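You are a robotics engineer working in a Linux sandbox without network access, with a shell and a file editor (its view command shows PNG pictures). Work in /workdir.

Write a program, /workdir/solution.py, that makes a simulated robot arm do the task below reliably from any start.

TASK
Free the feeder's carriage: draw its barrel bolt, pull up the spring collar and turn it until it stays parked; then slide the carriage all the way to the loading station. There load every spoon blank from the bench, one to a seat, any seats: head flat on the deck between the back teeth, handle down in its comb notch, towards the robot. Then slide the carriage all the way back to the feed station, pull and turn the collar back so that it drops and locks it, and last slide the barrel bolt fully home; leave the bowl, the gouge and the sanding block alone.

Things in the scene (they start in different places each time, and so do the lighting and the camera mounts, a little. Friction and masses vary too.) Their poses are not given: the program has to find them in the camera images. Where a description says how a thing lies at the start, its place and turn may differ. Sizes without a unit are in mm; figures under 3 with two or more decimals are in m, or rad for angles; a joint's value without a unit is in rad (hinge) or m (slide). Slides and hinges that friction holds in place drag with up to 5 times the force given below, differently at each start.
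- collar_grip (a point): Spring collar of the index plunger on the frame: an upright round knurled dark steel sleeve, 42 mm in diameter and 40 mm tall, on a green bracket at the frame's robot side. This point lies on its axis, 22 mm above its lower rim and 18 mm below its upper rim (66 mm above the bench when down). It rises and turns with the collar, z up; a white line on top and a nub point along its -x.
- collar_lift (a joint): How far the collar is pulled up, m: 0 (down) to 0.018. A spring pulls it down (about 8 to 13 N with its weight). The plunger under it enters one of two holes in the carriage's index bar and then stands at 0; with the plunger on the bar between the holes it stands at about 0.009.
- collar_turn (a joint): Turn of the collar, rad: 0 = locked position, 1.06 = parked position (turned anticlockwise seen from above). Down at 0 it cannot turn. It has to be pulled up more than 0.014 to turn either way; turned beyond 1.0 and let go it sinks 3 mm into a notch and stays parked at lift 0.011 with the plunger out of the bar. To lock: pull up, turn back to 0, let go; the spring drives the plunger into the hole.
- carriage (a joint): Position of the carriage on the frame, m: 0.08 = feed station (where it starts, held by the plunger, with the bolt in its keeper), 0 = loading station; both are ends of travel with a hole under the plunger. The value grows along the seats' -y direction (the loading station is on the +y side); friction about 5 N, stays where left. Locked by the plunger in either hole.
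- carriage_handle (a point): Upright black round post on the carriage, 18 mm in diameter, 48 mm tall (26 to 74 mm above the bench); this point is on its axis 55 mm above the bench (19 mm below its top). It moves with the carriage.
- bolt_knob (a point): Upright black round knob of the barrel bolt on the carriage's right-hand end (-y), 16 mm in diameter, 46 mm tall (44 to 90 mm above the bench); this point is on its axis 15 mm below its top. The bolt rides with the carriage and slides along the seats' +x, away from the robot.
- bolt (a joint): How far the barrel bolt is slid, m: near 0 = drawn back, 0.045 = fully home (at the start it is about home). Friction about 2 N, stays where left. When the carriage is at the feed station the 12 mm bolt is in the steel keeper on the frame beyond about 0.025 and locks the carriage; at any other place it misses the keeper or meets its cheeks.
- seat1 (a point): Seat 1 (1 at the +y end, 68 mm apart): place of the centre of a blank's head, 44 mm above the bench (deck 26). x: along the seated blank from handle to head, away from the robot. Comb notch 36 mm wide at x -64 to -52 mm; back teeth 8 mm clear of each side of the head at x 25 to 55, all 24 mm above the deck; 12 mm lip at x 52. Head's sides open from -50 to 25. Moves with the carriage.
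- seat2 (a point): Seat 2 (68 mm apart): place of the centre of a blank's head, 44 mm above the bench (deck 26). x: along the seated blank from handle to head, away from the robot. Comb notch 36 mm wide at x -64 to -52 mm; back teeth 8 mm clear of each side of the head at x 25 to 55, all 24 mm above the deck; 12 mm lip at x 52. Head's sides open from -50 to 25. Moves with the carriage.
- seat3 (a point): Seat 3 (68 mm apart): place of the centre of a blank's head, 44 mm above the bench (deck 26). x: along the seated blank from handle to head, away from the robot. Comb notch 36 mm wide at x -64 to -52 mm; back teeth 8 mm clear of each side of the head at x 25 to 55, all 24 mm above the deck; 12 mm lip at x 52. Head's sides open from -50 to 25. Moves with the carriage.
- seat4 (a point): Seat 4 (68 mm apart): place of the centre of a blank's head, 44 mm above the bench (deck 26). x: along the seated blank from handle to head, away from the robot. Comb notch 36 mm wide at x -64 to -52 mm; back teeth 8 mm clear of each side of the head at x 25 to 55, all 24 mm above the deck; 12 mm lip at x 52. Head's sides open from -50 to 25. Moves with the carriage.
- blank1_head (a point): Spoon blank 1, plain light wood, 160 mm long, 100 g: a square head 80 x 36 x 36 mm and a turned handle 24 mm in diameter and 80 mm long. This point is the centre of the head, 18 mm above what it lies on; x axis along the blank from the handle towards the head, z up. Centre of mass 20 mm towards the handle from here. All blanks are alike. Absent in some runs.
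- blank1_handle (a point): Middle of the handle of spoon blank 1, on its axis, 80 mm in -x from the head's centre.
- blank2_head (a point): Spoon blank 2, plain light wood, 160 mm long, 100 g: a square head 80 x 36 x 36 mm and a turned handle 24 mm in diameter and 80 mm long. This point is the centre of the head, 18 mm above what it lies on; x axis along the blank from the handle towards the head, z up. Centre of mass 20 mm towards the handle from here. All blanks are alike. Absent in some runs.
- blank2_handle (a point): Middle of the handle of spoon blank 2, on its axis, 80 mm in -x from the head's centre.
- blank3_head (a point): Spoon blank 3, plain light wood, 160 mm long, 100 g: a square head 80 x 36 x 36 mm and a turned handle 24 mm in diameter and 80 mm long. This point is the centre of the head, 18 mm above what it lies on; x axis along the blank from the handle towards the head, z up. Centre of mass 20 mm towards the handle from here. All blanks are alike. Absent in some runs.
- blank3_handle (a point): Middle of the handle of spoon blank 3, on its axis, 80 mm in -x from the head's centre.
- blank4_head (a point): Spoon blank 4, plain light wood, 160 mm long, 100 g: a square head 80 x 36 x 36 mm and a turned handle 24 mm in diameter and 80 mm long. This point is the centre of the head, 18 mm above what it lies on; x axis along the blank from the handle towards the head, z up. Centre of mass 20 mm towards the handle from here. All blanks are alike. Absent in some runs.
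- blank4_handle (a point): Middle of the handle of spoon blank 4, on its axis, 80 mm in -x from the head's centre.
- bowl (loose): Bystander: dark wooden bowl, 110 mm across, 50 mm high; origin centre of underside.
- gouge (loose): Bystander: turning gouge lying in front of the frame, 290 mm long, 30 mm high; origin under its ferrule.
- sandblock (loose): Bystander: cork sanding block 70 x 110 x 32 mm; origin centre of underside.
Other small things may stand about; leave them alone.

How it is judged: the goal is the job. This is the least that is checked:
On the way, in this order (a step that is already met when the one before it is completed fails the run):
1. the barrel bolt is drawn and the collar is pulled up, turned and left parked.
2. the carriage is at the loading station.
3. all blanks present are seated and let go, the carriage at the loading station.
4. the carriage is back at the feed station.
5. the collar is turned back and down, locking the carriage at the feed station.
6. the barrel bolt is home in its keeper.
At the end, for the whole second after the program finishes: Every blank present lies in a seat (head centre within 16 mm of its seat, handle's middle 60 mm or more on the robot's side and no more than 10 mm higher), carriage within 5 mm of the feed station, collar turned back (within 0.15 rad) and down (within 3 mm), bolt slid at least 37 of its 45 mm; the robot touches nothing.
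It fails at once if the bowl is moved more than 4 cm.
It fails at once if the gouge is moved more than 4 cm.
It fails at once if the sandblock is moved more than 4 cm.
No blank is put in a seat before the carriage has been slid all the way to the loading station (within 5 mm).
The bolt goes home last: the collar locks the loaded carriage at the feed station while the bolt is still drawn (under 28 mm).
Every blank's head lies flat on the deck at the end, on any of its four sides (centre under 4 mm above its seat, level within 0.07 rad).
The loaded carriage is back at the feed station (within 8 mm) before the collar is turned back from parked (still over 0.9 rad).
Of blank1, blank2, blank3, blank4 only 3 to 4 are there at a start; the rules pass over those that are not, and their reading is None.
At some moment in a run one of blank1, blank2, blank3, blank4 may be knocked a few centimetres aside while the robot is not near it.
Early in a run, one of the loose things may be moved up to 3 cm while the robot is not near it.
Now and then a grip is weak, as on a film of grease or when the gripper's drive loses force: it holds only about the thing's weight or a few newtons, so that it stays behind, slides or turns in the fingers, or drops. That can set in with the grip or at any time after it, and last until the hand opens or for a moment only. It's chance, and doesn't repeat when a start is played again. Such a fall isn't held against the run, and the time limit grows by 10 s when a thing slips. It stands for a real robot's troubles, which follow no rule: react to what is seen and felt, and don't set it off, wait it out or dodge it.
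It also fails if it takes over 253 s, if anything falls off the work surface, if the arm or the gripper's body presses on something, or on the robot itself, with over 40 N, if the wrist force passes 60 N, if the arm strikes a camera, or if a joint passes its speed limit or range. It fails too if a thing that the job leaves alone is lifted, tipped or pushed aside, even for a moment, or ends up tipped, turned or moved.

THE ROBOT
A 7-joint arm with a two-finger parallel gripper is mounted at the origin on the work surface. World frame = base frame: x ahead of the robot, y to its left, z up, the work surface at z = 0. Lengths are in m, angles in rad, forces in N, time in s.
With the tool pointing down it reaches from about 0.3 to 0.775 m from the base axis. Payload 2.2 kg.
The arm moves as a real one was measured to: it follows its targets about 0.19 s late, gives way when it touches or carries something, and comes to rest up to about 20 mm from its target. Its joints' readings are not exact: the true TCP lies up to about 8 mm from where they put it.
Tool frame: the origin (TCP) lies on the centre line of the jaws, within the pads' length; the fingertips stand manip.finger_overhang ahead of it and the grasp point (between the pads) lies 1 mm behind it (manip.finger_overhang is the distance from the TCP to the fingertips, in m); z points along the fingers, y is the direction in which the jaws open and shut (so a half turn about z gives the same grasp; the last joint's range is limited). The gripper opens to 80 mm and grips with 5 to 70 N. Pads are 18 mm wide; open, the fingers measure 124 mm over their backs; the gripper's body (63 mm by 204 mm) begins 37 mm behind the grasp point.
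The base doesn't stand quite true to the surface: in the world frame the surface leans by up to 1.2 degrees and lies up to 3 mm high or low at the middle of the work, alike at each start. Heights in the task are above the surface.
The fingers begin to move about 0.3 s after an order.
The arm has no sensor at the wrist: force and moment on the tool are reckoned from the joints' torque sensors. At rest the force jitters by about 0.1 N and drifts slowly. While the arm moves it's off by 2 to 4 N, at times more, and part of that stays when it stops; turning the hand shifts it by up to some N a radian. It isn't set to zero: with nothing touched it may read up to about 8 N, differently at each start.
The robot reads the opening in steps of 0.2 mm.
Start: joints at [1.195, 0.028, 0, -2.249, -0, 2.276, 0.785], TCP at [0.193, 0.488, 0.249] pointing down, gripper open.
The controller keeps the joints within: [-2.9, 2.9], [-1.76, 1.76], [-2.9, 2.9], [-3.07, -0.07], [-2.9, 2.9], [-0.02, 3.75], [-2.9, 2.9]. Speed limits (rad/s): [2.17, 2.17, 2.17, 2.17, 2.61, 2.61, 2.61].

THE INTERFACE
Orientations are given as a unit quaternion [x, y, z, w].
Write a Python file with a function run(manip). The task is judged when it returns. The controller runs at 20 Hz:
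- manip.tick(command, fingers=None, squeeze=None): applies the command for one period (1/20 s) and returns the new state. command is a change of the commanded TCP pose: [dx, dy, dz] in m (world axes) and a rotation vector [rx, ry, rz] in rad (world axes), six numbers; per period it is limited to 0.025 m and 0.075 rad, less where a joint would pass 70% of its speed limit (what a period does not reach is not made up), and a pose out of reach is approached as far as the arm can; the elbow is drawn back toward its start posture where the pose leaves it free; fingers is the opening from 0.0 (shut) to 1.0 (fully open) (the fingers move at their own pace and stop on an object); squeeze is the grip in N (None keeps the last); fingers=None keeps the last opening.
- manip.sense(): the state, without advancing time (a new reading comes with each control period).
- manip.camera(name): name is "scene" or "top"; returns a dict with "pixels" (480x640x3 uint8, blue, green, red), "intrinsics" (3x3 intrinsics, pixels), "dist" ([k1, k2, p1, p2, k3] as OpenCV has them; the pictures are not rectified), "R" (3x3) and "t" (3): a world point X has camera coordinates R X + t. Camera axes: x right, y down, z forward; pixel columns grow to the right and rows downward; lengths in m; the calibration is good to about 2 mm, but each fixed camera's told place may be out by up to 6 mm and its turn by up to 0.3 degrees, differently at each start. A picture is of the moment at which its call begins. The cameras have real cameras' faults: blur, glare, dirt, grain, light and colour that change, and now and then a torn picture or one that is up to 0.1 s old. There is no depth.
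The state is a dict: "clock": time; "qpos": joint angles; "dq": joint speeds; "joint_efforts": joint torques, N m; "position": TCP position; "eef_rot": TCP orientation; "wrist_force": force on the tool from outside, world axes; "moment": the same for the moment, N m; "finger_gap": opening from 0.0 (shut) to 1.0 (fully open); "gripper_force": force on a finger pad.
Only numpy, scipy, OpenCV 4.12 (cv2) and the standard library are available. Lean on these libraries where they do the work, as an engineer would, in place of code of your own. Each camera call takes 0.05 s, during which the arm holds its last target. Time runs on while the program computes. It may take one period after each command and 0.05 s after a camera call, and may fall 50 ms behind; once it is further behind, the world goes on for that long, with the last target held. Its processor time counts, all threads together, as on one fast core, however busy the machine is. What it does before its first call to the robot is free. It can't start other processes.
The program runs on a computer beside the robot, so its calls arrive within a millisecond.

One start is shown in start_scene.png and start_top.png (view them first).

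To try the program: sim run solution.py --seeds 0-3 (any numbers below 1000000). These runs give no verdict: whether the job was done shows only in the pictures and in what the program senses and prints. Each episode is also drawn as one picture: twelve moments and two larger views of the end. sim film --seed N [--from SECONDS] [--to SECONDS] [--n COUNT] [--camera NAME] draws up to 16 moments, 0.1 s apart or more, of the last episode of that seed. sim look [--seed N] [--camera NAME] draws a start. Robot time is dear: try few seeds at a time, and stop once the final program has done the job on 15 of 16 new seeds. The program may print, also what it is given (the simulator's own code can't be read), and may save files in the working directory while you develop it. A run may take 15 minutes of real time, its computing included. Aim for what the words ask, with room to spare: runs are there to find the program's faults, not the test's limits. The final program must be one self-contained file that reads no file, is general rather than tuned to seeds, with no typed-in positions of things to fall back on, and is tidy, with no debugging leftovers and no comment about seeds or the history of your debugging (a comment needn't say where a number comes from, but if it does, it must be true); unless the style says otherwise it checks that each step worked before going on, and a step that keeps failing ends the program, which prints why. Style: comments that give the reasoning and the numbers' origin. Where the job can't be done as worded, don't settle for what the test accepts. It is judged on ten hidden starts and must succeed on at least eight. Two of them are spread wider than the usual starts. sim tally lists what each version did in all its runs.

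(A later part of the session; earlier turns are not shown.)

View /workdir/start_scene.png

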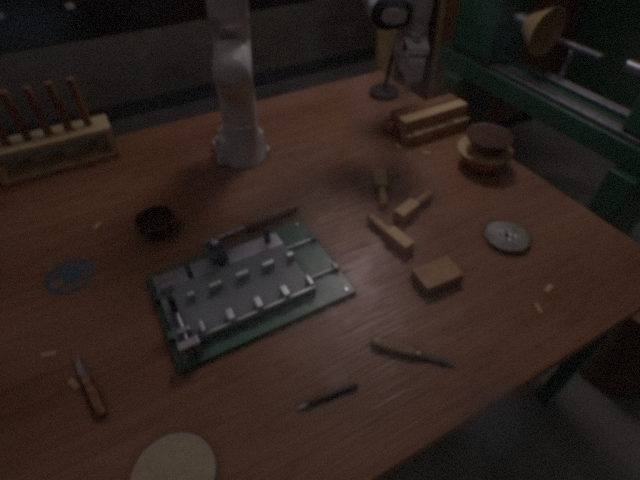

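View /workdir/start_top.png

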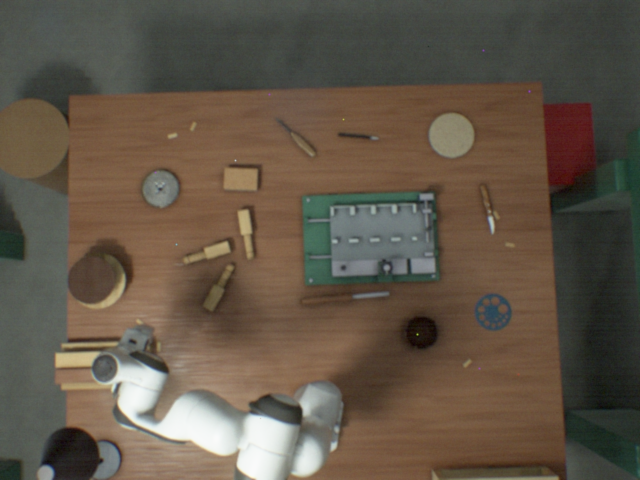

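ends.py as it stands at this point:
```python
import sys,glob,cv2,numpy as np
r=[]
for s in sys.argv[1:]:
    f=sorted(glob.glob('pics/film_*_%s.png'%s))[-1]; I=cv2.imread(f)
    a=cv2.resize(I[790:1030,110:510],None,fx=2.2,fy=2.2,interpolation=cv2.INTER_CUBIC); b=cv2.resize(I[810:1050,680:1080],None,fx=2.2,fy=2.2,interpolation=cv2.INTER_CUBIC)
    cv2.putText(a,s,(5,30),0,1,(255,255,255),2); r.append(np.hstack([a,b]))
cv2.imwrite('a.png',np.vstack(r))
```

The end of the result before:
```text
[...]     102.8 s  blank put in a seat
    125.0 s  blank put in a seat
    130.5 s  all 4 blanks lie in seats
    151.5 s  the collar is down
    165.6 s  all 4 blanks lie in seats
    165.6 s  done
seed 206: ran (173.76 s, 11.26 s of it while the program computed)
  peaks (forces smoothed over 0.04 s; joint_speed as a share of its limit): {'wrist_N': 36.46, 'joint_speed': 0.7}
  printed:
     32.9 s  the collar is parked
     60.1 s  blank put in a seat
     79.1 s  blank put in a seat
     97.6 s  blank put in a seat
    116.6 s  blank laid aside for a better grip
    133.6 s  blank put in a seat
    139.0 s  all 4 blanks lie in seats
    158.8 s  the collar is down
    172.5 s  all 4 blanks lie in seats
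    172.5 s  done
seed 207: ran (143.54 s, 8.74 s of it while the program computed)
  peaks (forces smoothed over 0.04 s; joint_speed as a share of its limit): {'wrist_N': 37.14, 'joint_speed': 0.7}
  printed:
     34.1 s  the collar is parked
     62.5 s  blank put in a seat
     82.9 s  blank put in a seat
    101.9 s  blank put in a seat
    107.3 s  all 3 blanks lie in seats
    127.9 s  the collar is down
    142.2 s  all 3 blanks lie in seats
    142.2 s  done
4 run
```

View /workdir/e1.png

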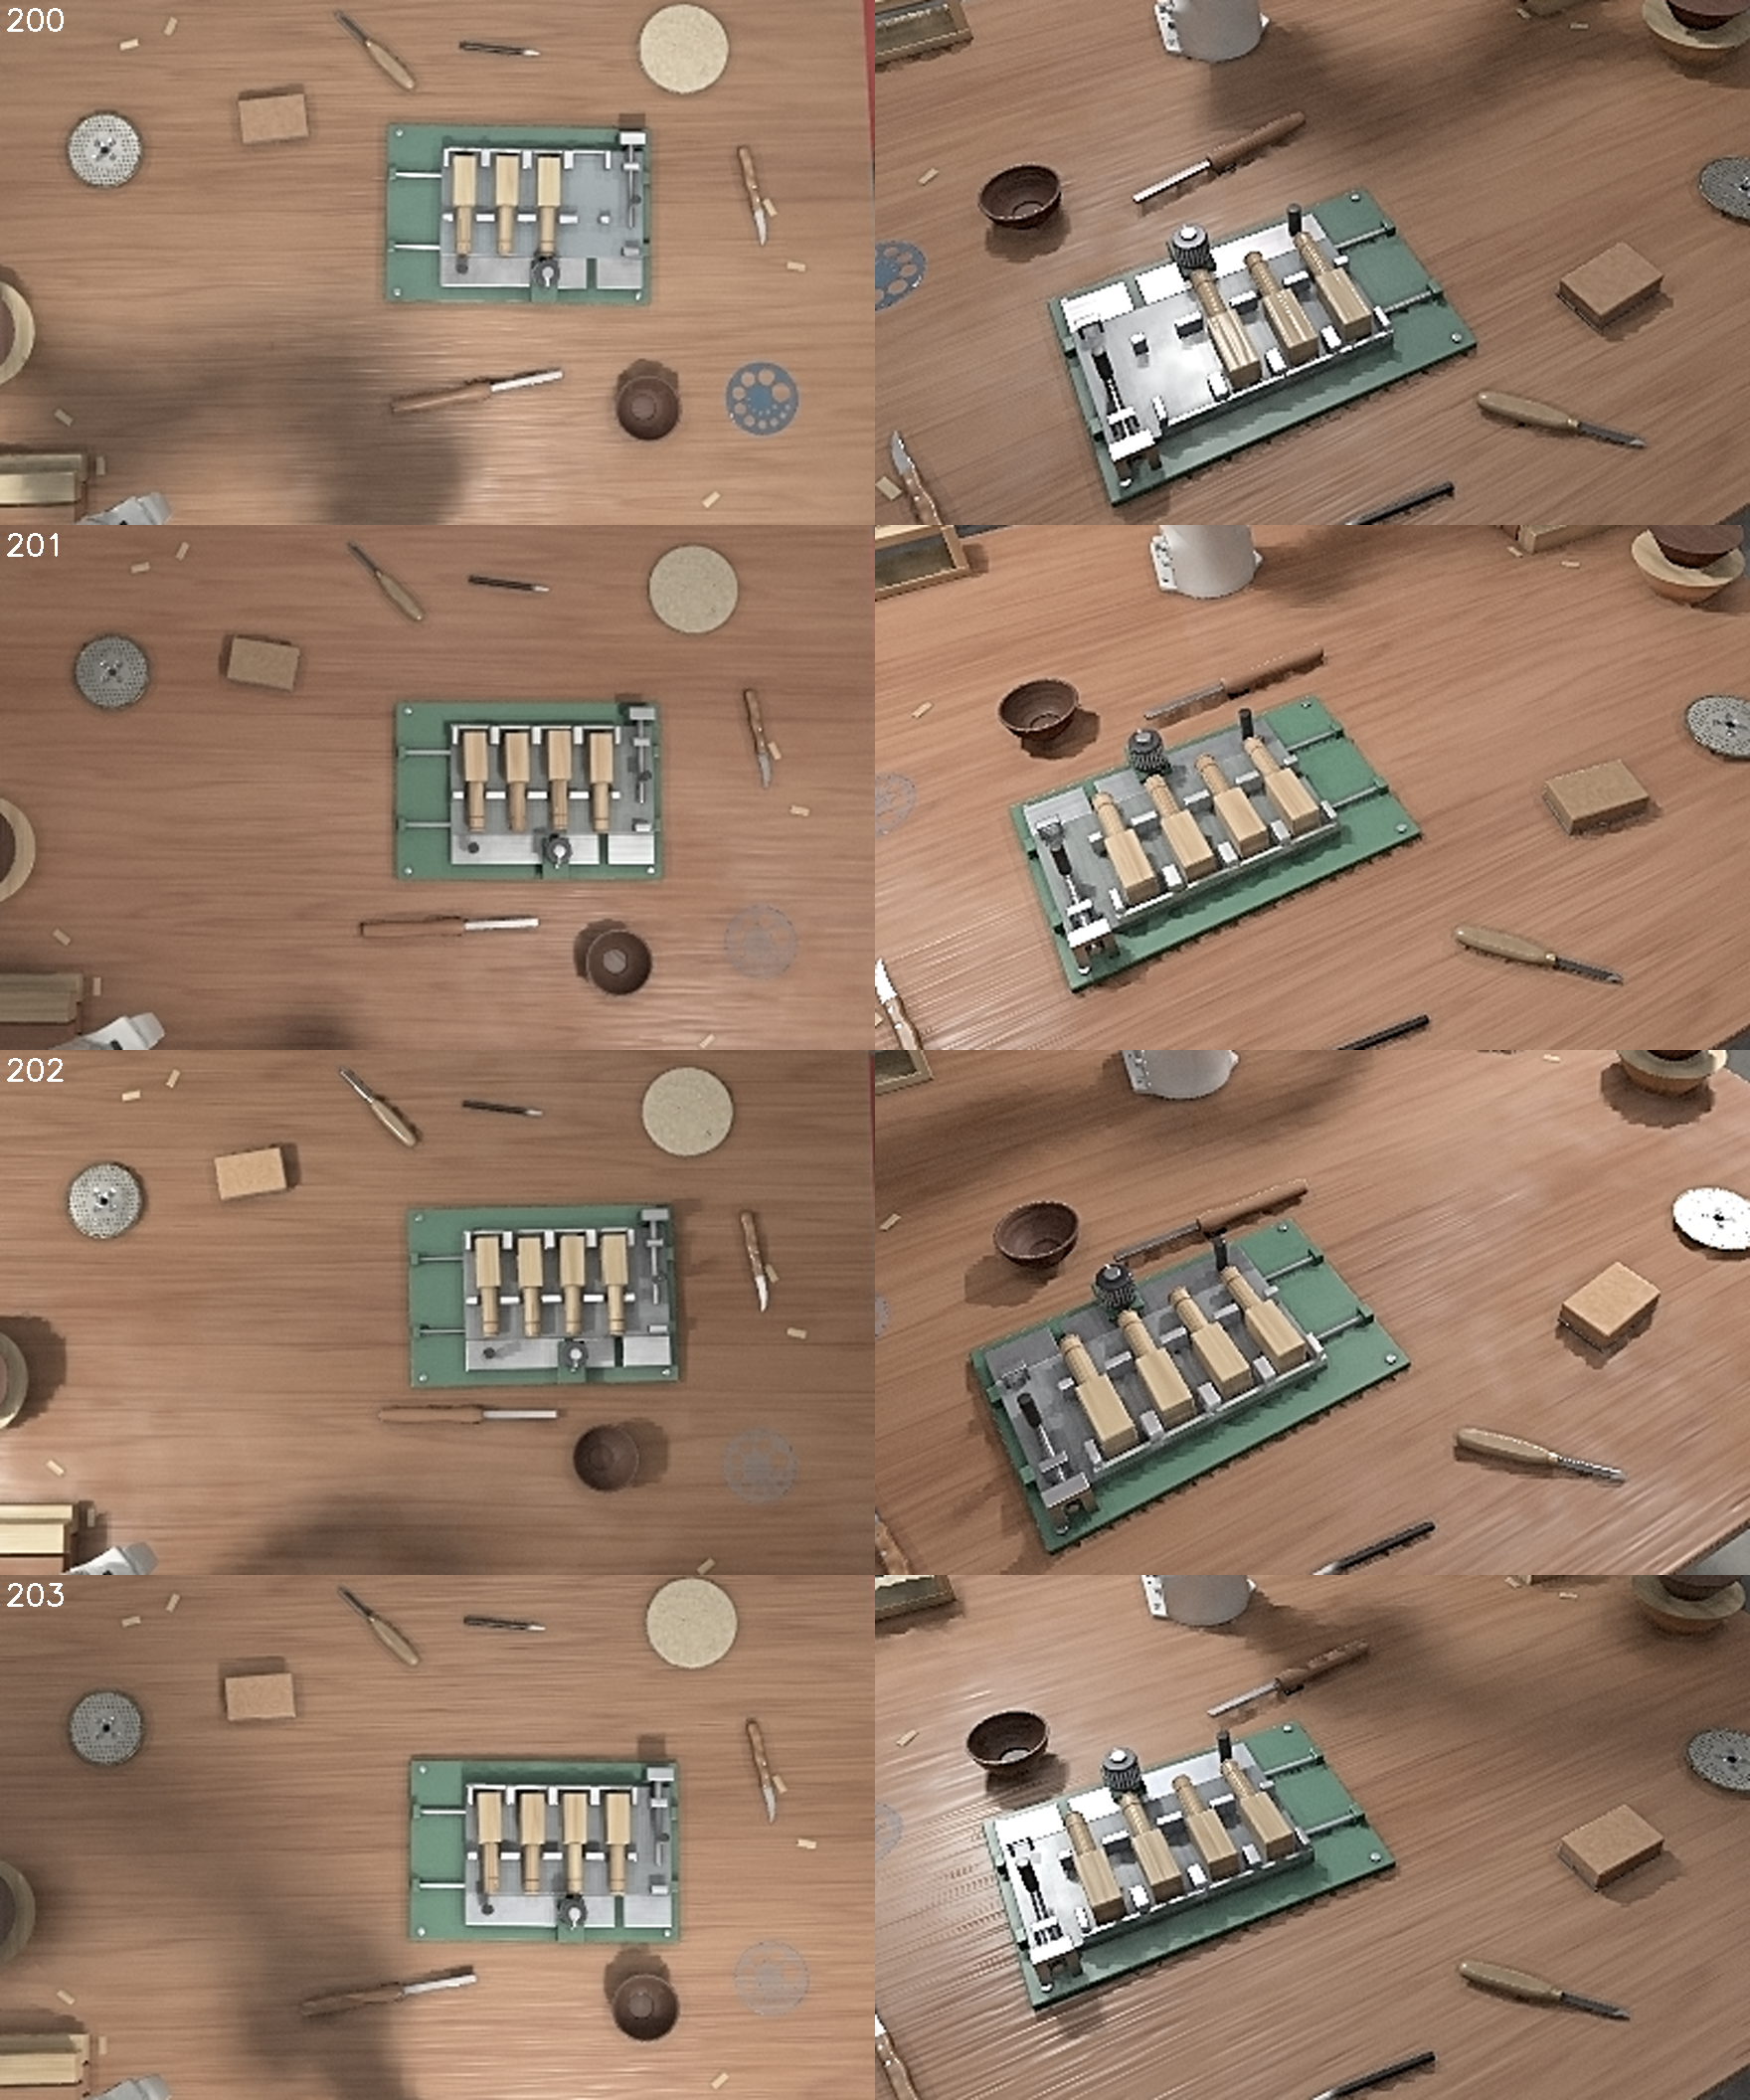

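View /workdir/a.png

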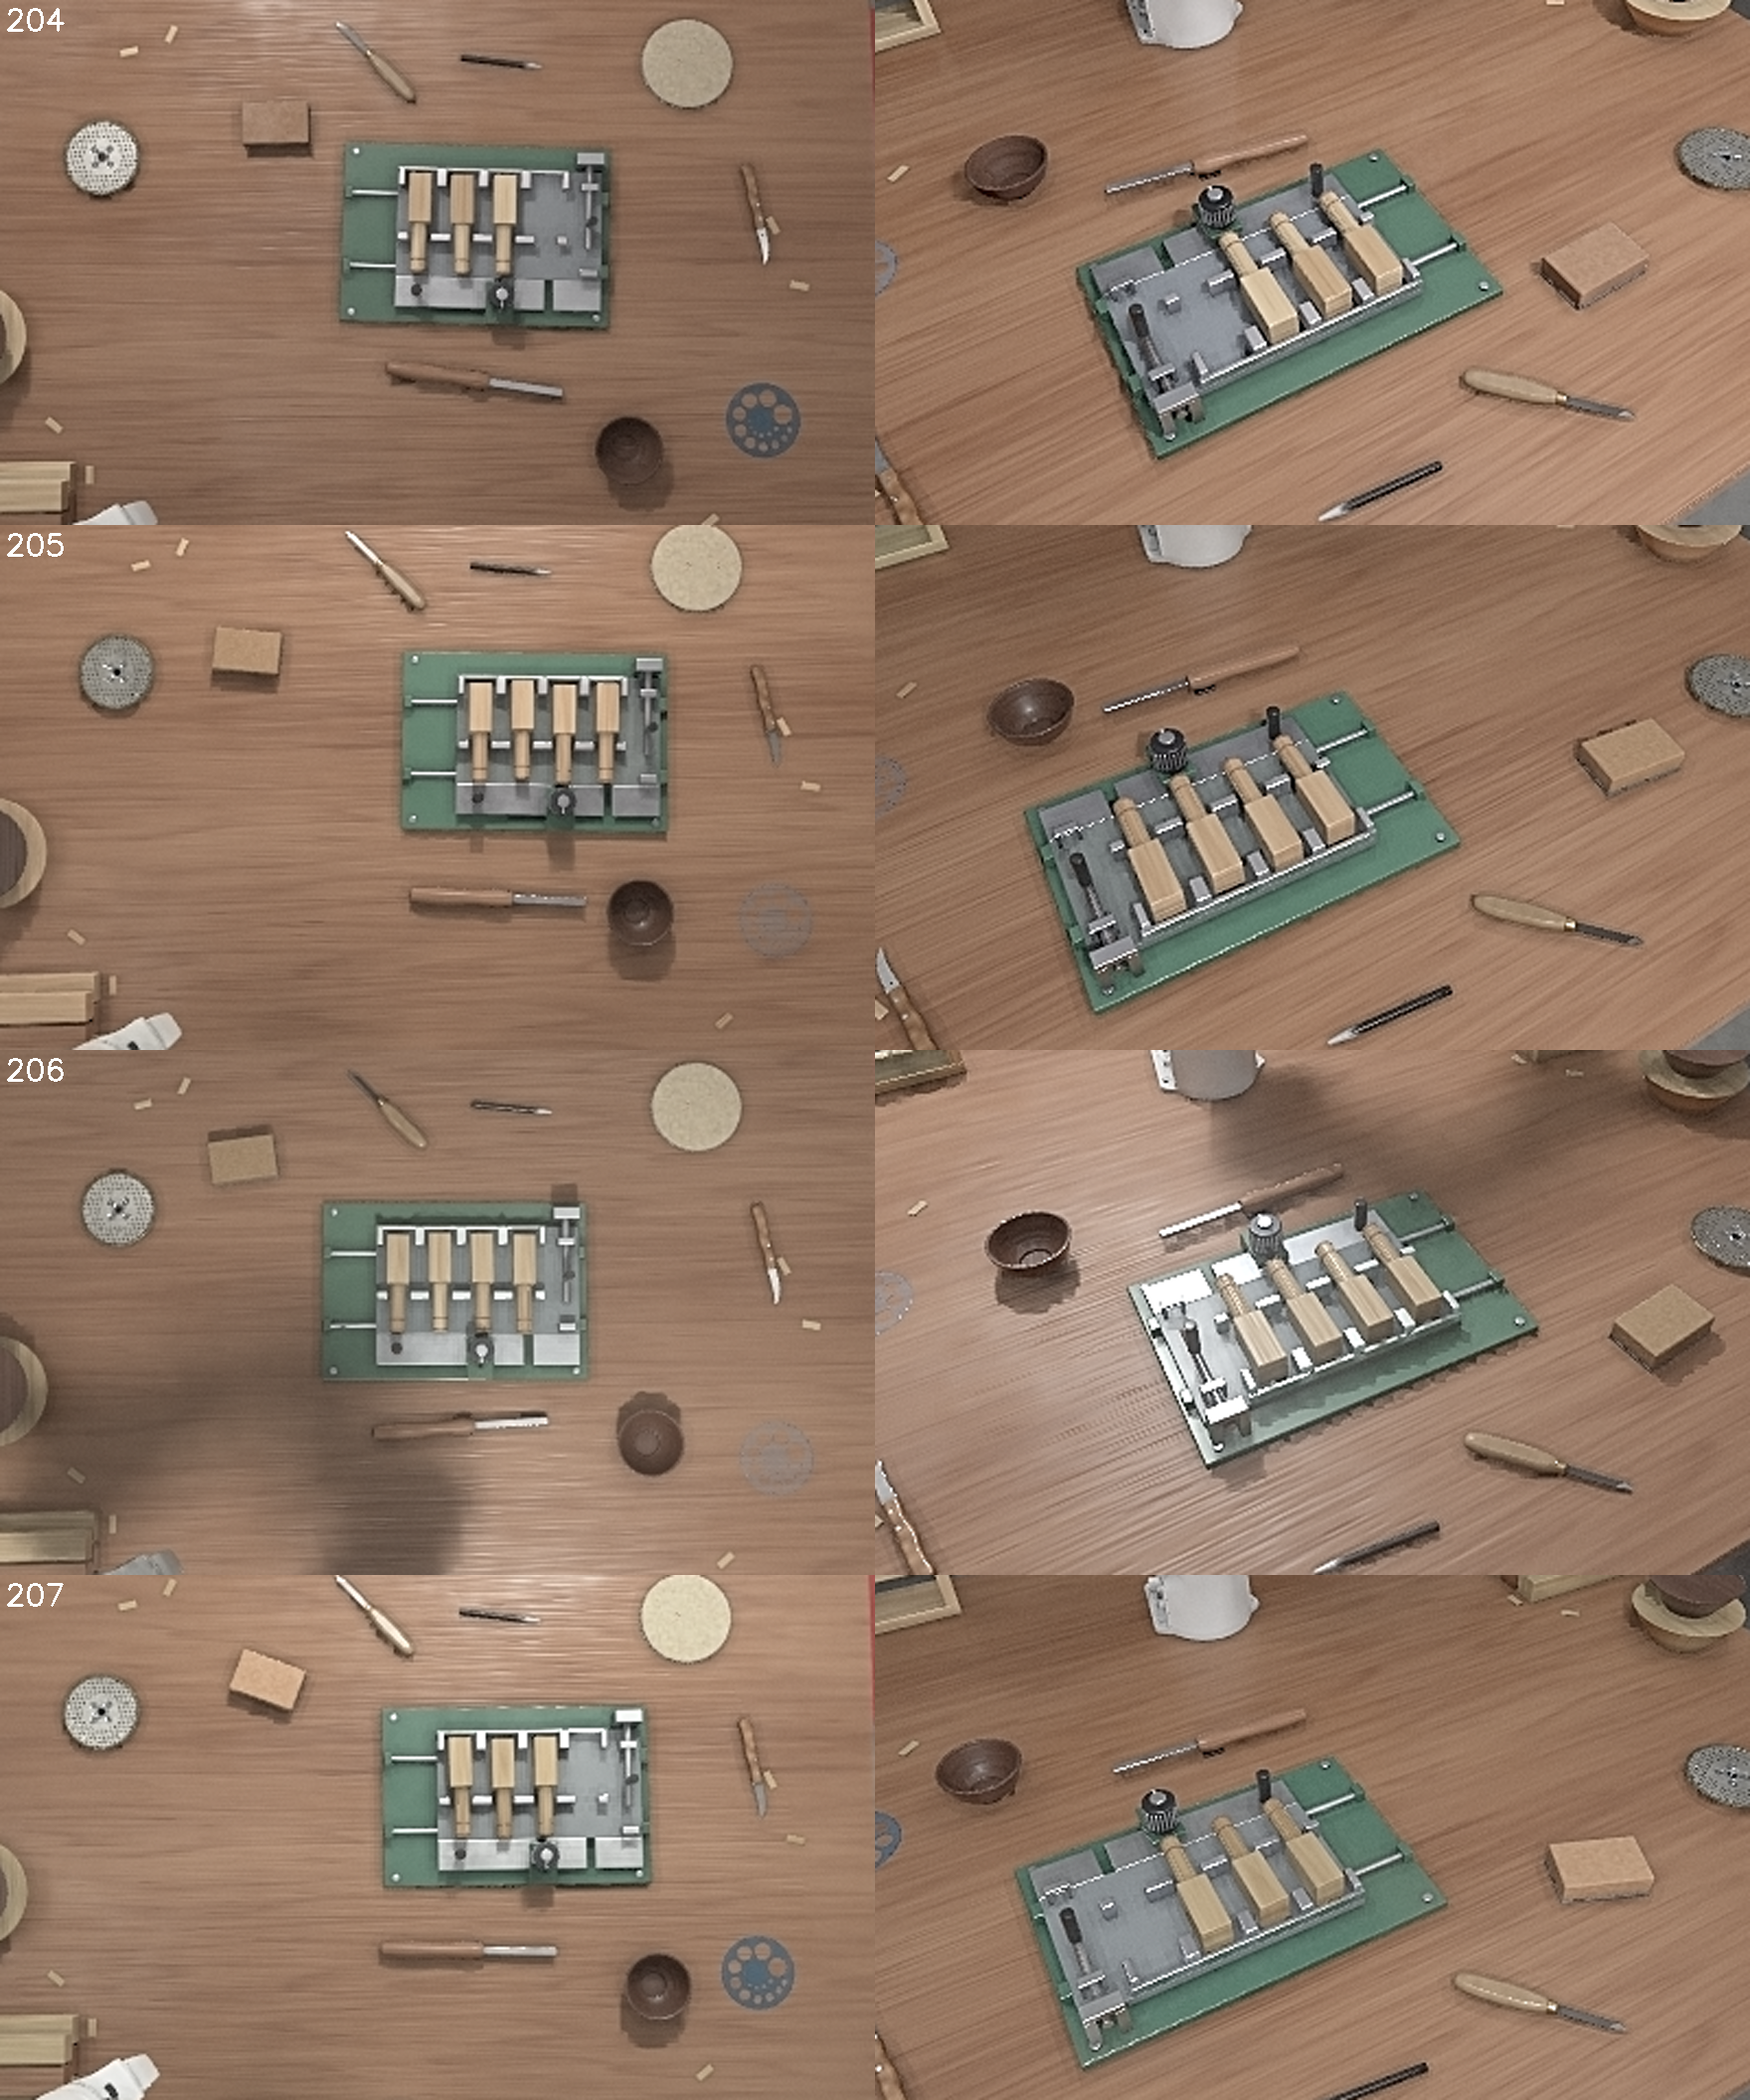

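```bash
cd /workdir; sim run solution.py --seeds 208-211 | grep -v -e "at its stop" -e drawn; python3 ends.py 208 209 210 211; cp a.png e1.png;  sim run solution.py --seeds 212-215 | grep -v -e "at its stop" -e drawn; python3 ends.py 212 213 214 215; sim tally
```

View /workdir/e1.png

View /workdir/a.png

```text
seed 208: ran (140.27 s, 8.07 s of it while the program computed)
  peaks (forces smoothed over 0.04 s; joint_speed as a share of its limit): {'wrist_N': 35.26, 'joint_speed': 0.7}
  printed:
     33.4 s  the collar is parked
     61.6 s  blank put in a seat
     80.1 s  blank put in a seat
    100.0 s  blank put in a seat
    105.1 s  all 3 blanks lie in seats
    125.2 s  the collar is down
    139.0 s  all 3 blanks lie in seats
    139.0 s  done
seed 209: ran (157.97 s, 10.57 s of it while the program computed)
  peaks (forces smoothed over 0.04 s; joint_speed as a share of its limit): {'wrist_N': 37.1, 'joint_speed': 0.7}
  printed:
     34.0 s  the collar is parked
     56.2 s  the blank slipped from the fingers
     73.9 s  blank put in a seat
     93.7 s  blank put in a seat
    116.5 s  blank put in a seat
    122.0 s  all 3 blanks lie in seats
    142.5 s  the collar is down
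    156.7 s  all 3 blanks lie in seats
    156.7 s  done
seed 210: ran (147.05 s, 8.55 s of it while the program computed)
  peaks (forces smoothed over 0.04 s; joint_speed as a share of its limit): {'wrist_N': 36.08, 'joint_speed': 0.59}
  printed:
     33.7 s  the collar is parked
     64.0 s  blank put in a seat
     84.5 s  blank put in a seat
    105.4 s  blank put in a seat
    110.8 s  all 3 blanks lie in seats
    131.8 s  the collar is down
    145.8 s  all 3 blanks lie in seats
    145.8 s  done
seed 211: ran (157.66 s, 9.46 s of it while the program computed)
  peaks (forces smoothed over 0.04 s; joint_speed as a share of its limit): {'wrist_N': 36.82, 'joint_speed': 0.65}
  printed:
     33.7 s  the collar is parked
     62.4 s  blank put in a seat
     76.4 s  the blank slipped from the fingers
     93.8 s  blank put in a seat
    116.2 s  blank put in a seat
    121.5 s  all 3 blanks lie in seats
    142.5 s  the collar is down
    156.4 s  all 3 blanks lie in seats
    156.4 s  done
4 run
seed 212: ran (177.46 s, 11.41 s of it while the program computed)
  peaks (forces smoothed over 0.04 s; joint_speed as a share of its limit): {'wrist_N': 36.71, 'joint_speed': 0.71}
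  printed:
     33.8 s  the collar is parked
     62.3 s  blank put in a seat
     83.0 s  blank put in a seat
    103.3 s  blank put in a seat
    115.9 s  the blank slipped from the fingers
    135.8 s  blank put in a seat
    141.6 s  all 4 blanks lie in seats
    161.9 s  the collar is down
    176.2 s  all 4 blanks lie in seats
    176.2 s  done
seed 213: ran (164.67 s, 10.32 s of it while the program computed)
  peaks (forces smoothed over 0.04 s; joint_speed as a share of its limit): {'wrist_N': 35.23, 'joint_speed': 0.7}
  printed:
     33.6 s  the collar is parked
     64.0 s  blank put in a seat
     84.1 s  blank put in a seat
    104.3 s  blank put in a seat
    123.5 s  blank put in a seat
    128.9 s  all 4 blanks lie in seats
    149.3 s  the collar is down
    163.4 s  all 4 blanks lie in seats
    163.4 s  done
seed 214: ran (144.88 s, 8.38 s of it while the program computed)
  peaks (forces smoothed over 0.04 s; joint_speed as a share of its limit): {'wrist_N': 36.76, 'joint_speed': 0.7}
  printed:
     33.8 s  the collar is parked
     64.6 s  blank put in a seat
     83.8 s  blank put in a seat
    102.9 s  blank put in a seat
    108.2 s  all 3 blanks lie in seats
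    129.5 s  the collar is down
    143.6 s  all 3 blanks lie in seats
    143.6 s  done
seed 215: ran (160.15 s, 9.05 s of it while the program computed)
  peaks (forces smoothed over 0.04 s; joint_speed as a share of its limit): {'wrist_N': 35.99, 'joint_speed': 0.69}
  printed:
     33.8 s  the collar is parked
     62.2 s  blank laid aside for a better grip
     80.5 s  blank put in a seat
     98.9 s  blank put in a seat
    119.2 s  blank put in a seat
    124.5 s  all 3 blanks lie in seats
    144.8 s  the collar is down
    158.8 s  all 3 blanks lie in seats
    158.8 s  done
4 run
versions 1-7: 21 runs
version 8, dev.py: 4 runs, on seeds 2-5; peak wrist force 29 N, highest fall 0 mm, largest shift of a thing to be left alone 0 mm
version 9, dev.py: 1 runs, on seeds 2; peak wrist force 34 N, highest fall 0 mm, largest shift of a thing to be left alone 0 mm
version 10, dev.py: 3 runs, on seeds 3-5; peak wrist force 36 N, highest fall 0 mm, largest shift of a thing to be left alone 0 mm
version 11, dev.py: 4 runs, on seeds 6-9; peak wrist force 37 N, highest fall 1 mm, largest shift of a thing to be left alone 0 mm
version 12, f3.py: 1 runs, on seeds 13; peak wrist force 35 N, highest fall 71 mm, largest shift of a thing to be left alone 0 mm
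version 13, f1.py: 1 runs, on seeds 10; peak wrist force 36 N, highest fall 54 mm, largest shift of a thing to be left alone 0 mm
version 14, f2.py: 1 runs, on seeds 11; peak wrist force 36 N, highest fall 62 mm, largest shift of a thing to be left alone 0 mm
version 15, f3.py: 1 runs, on seeds 4; peak wrist force 35 N, highest fall 29 mm, largest shift of a thing to be left alone 0 mm
version 16, f1.py: 1 runs, on seeds 13; peak wrist force 35 N, highest fall 29 mm, largest shift of a thing to be left alone 0 mm
version 17, f2.py: 1 runs, on seeds 8; peak wrist force 36 N, highest fall 25 mm, largest shift of a thing to be left alone 0 mm
version 18, dev.py: 4 runs, on seeds 100-103; peak wrist force 37 N, highest fall 2 mm, largest shift of a thing to be left alone 0 mm
version 19, solution.py as it stands: 16 runs, on seeds 200-215; peak wrist force 39 N, highest fall 0 mm, largest shift of a thing to be left alone 0 mm
```

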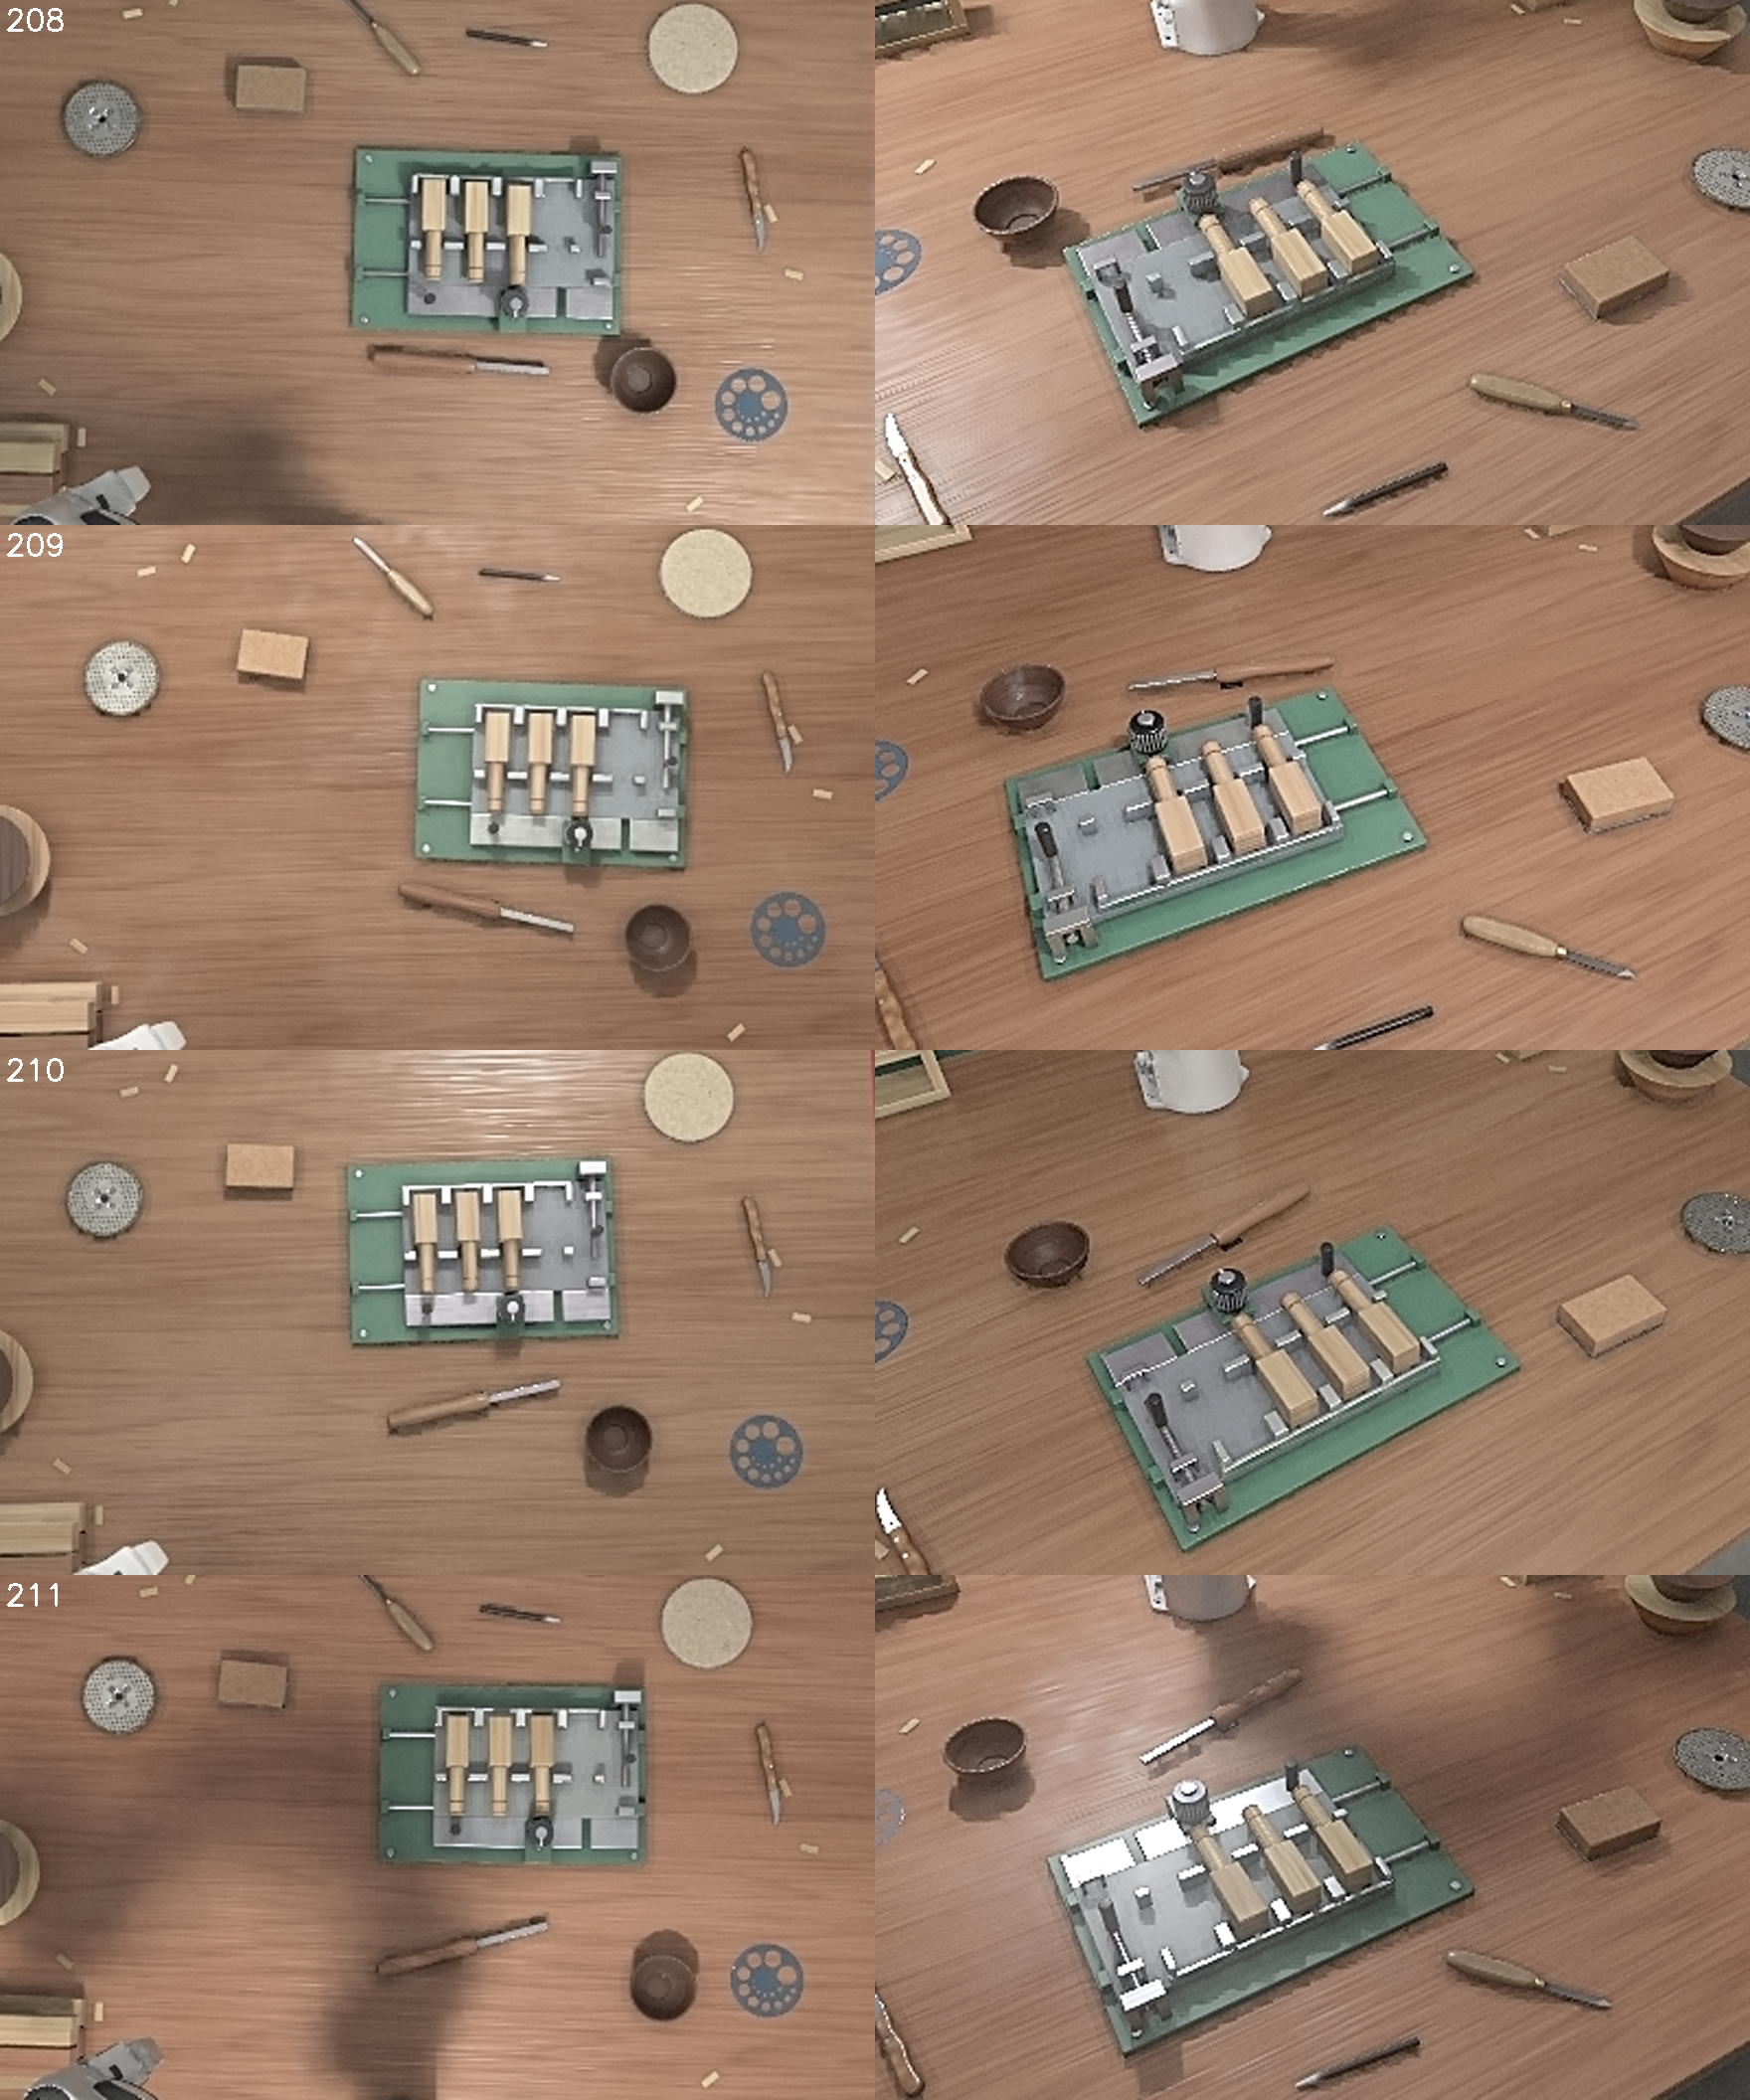

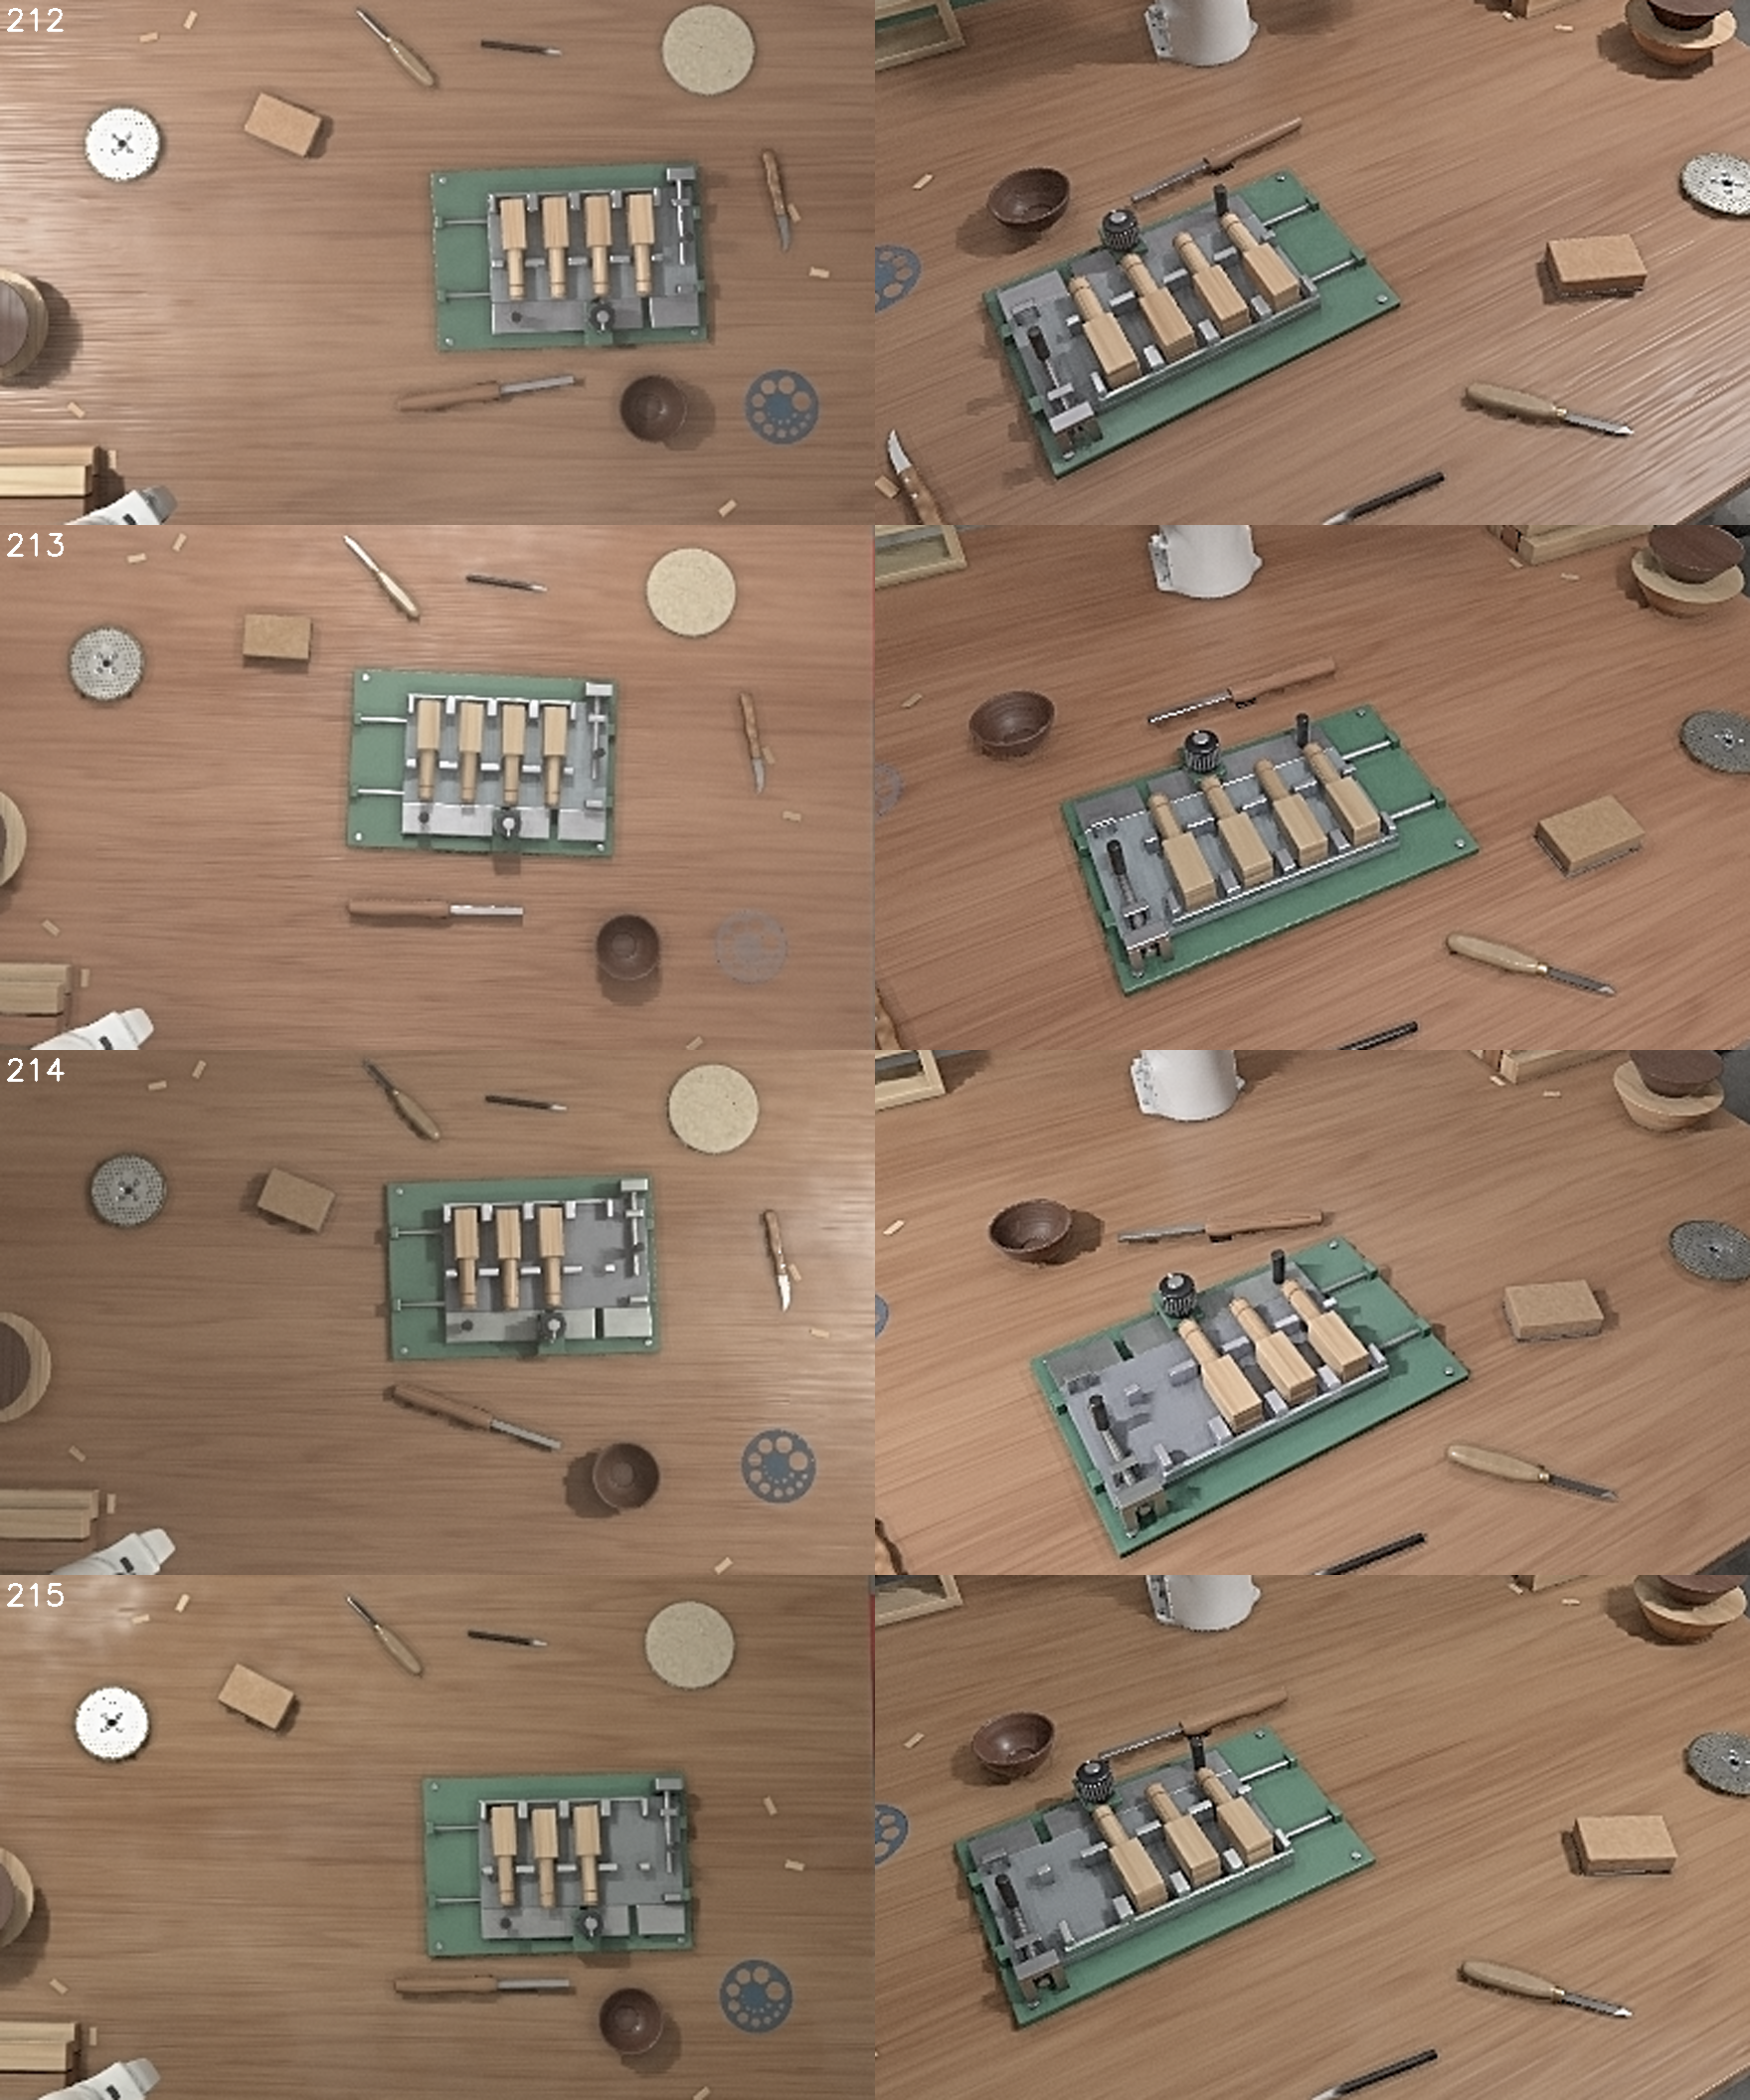

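```bash
cd /workdir; mkdir -p dev; for f in *; do case $f in solution.py|start_*.png|pics|dev) ;; *) mv "$f" dev/;; esac; done; ls; grep -n -i -E "seed|open\(|pickle|debug" solution.py; sim tally | tail -1
```

```text
dev
pics
solution.py
start_scene.png
start_top.png
version 19, solution.py as it stands: 16 runs, on seeds 200-215; peak wrist force 39 N, highest fall 0 mm, largest shift of a thing to be left alone 0 mm
```

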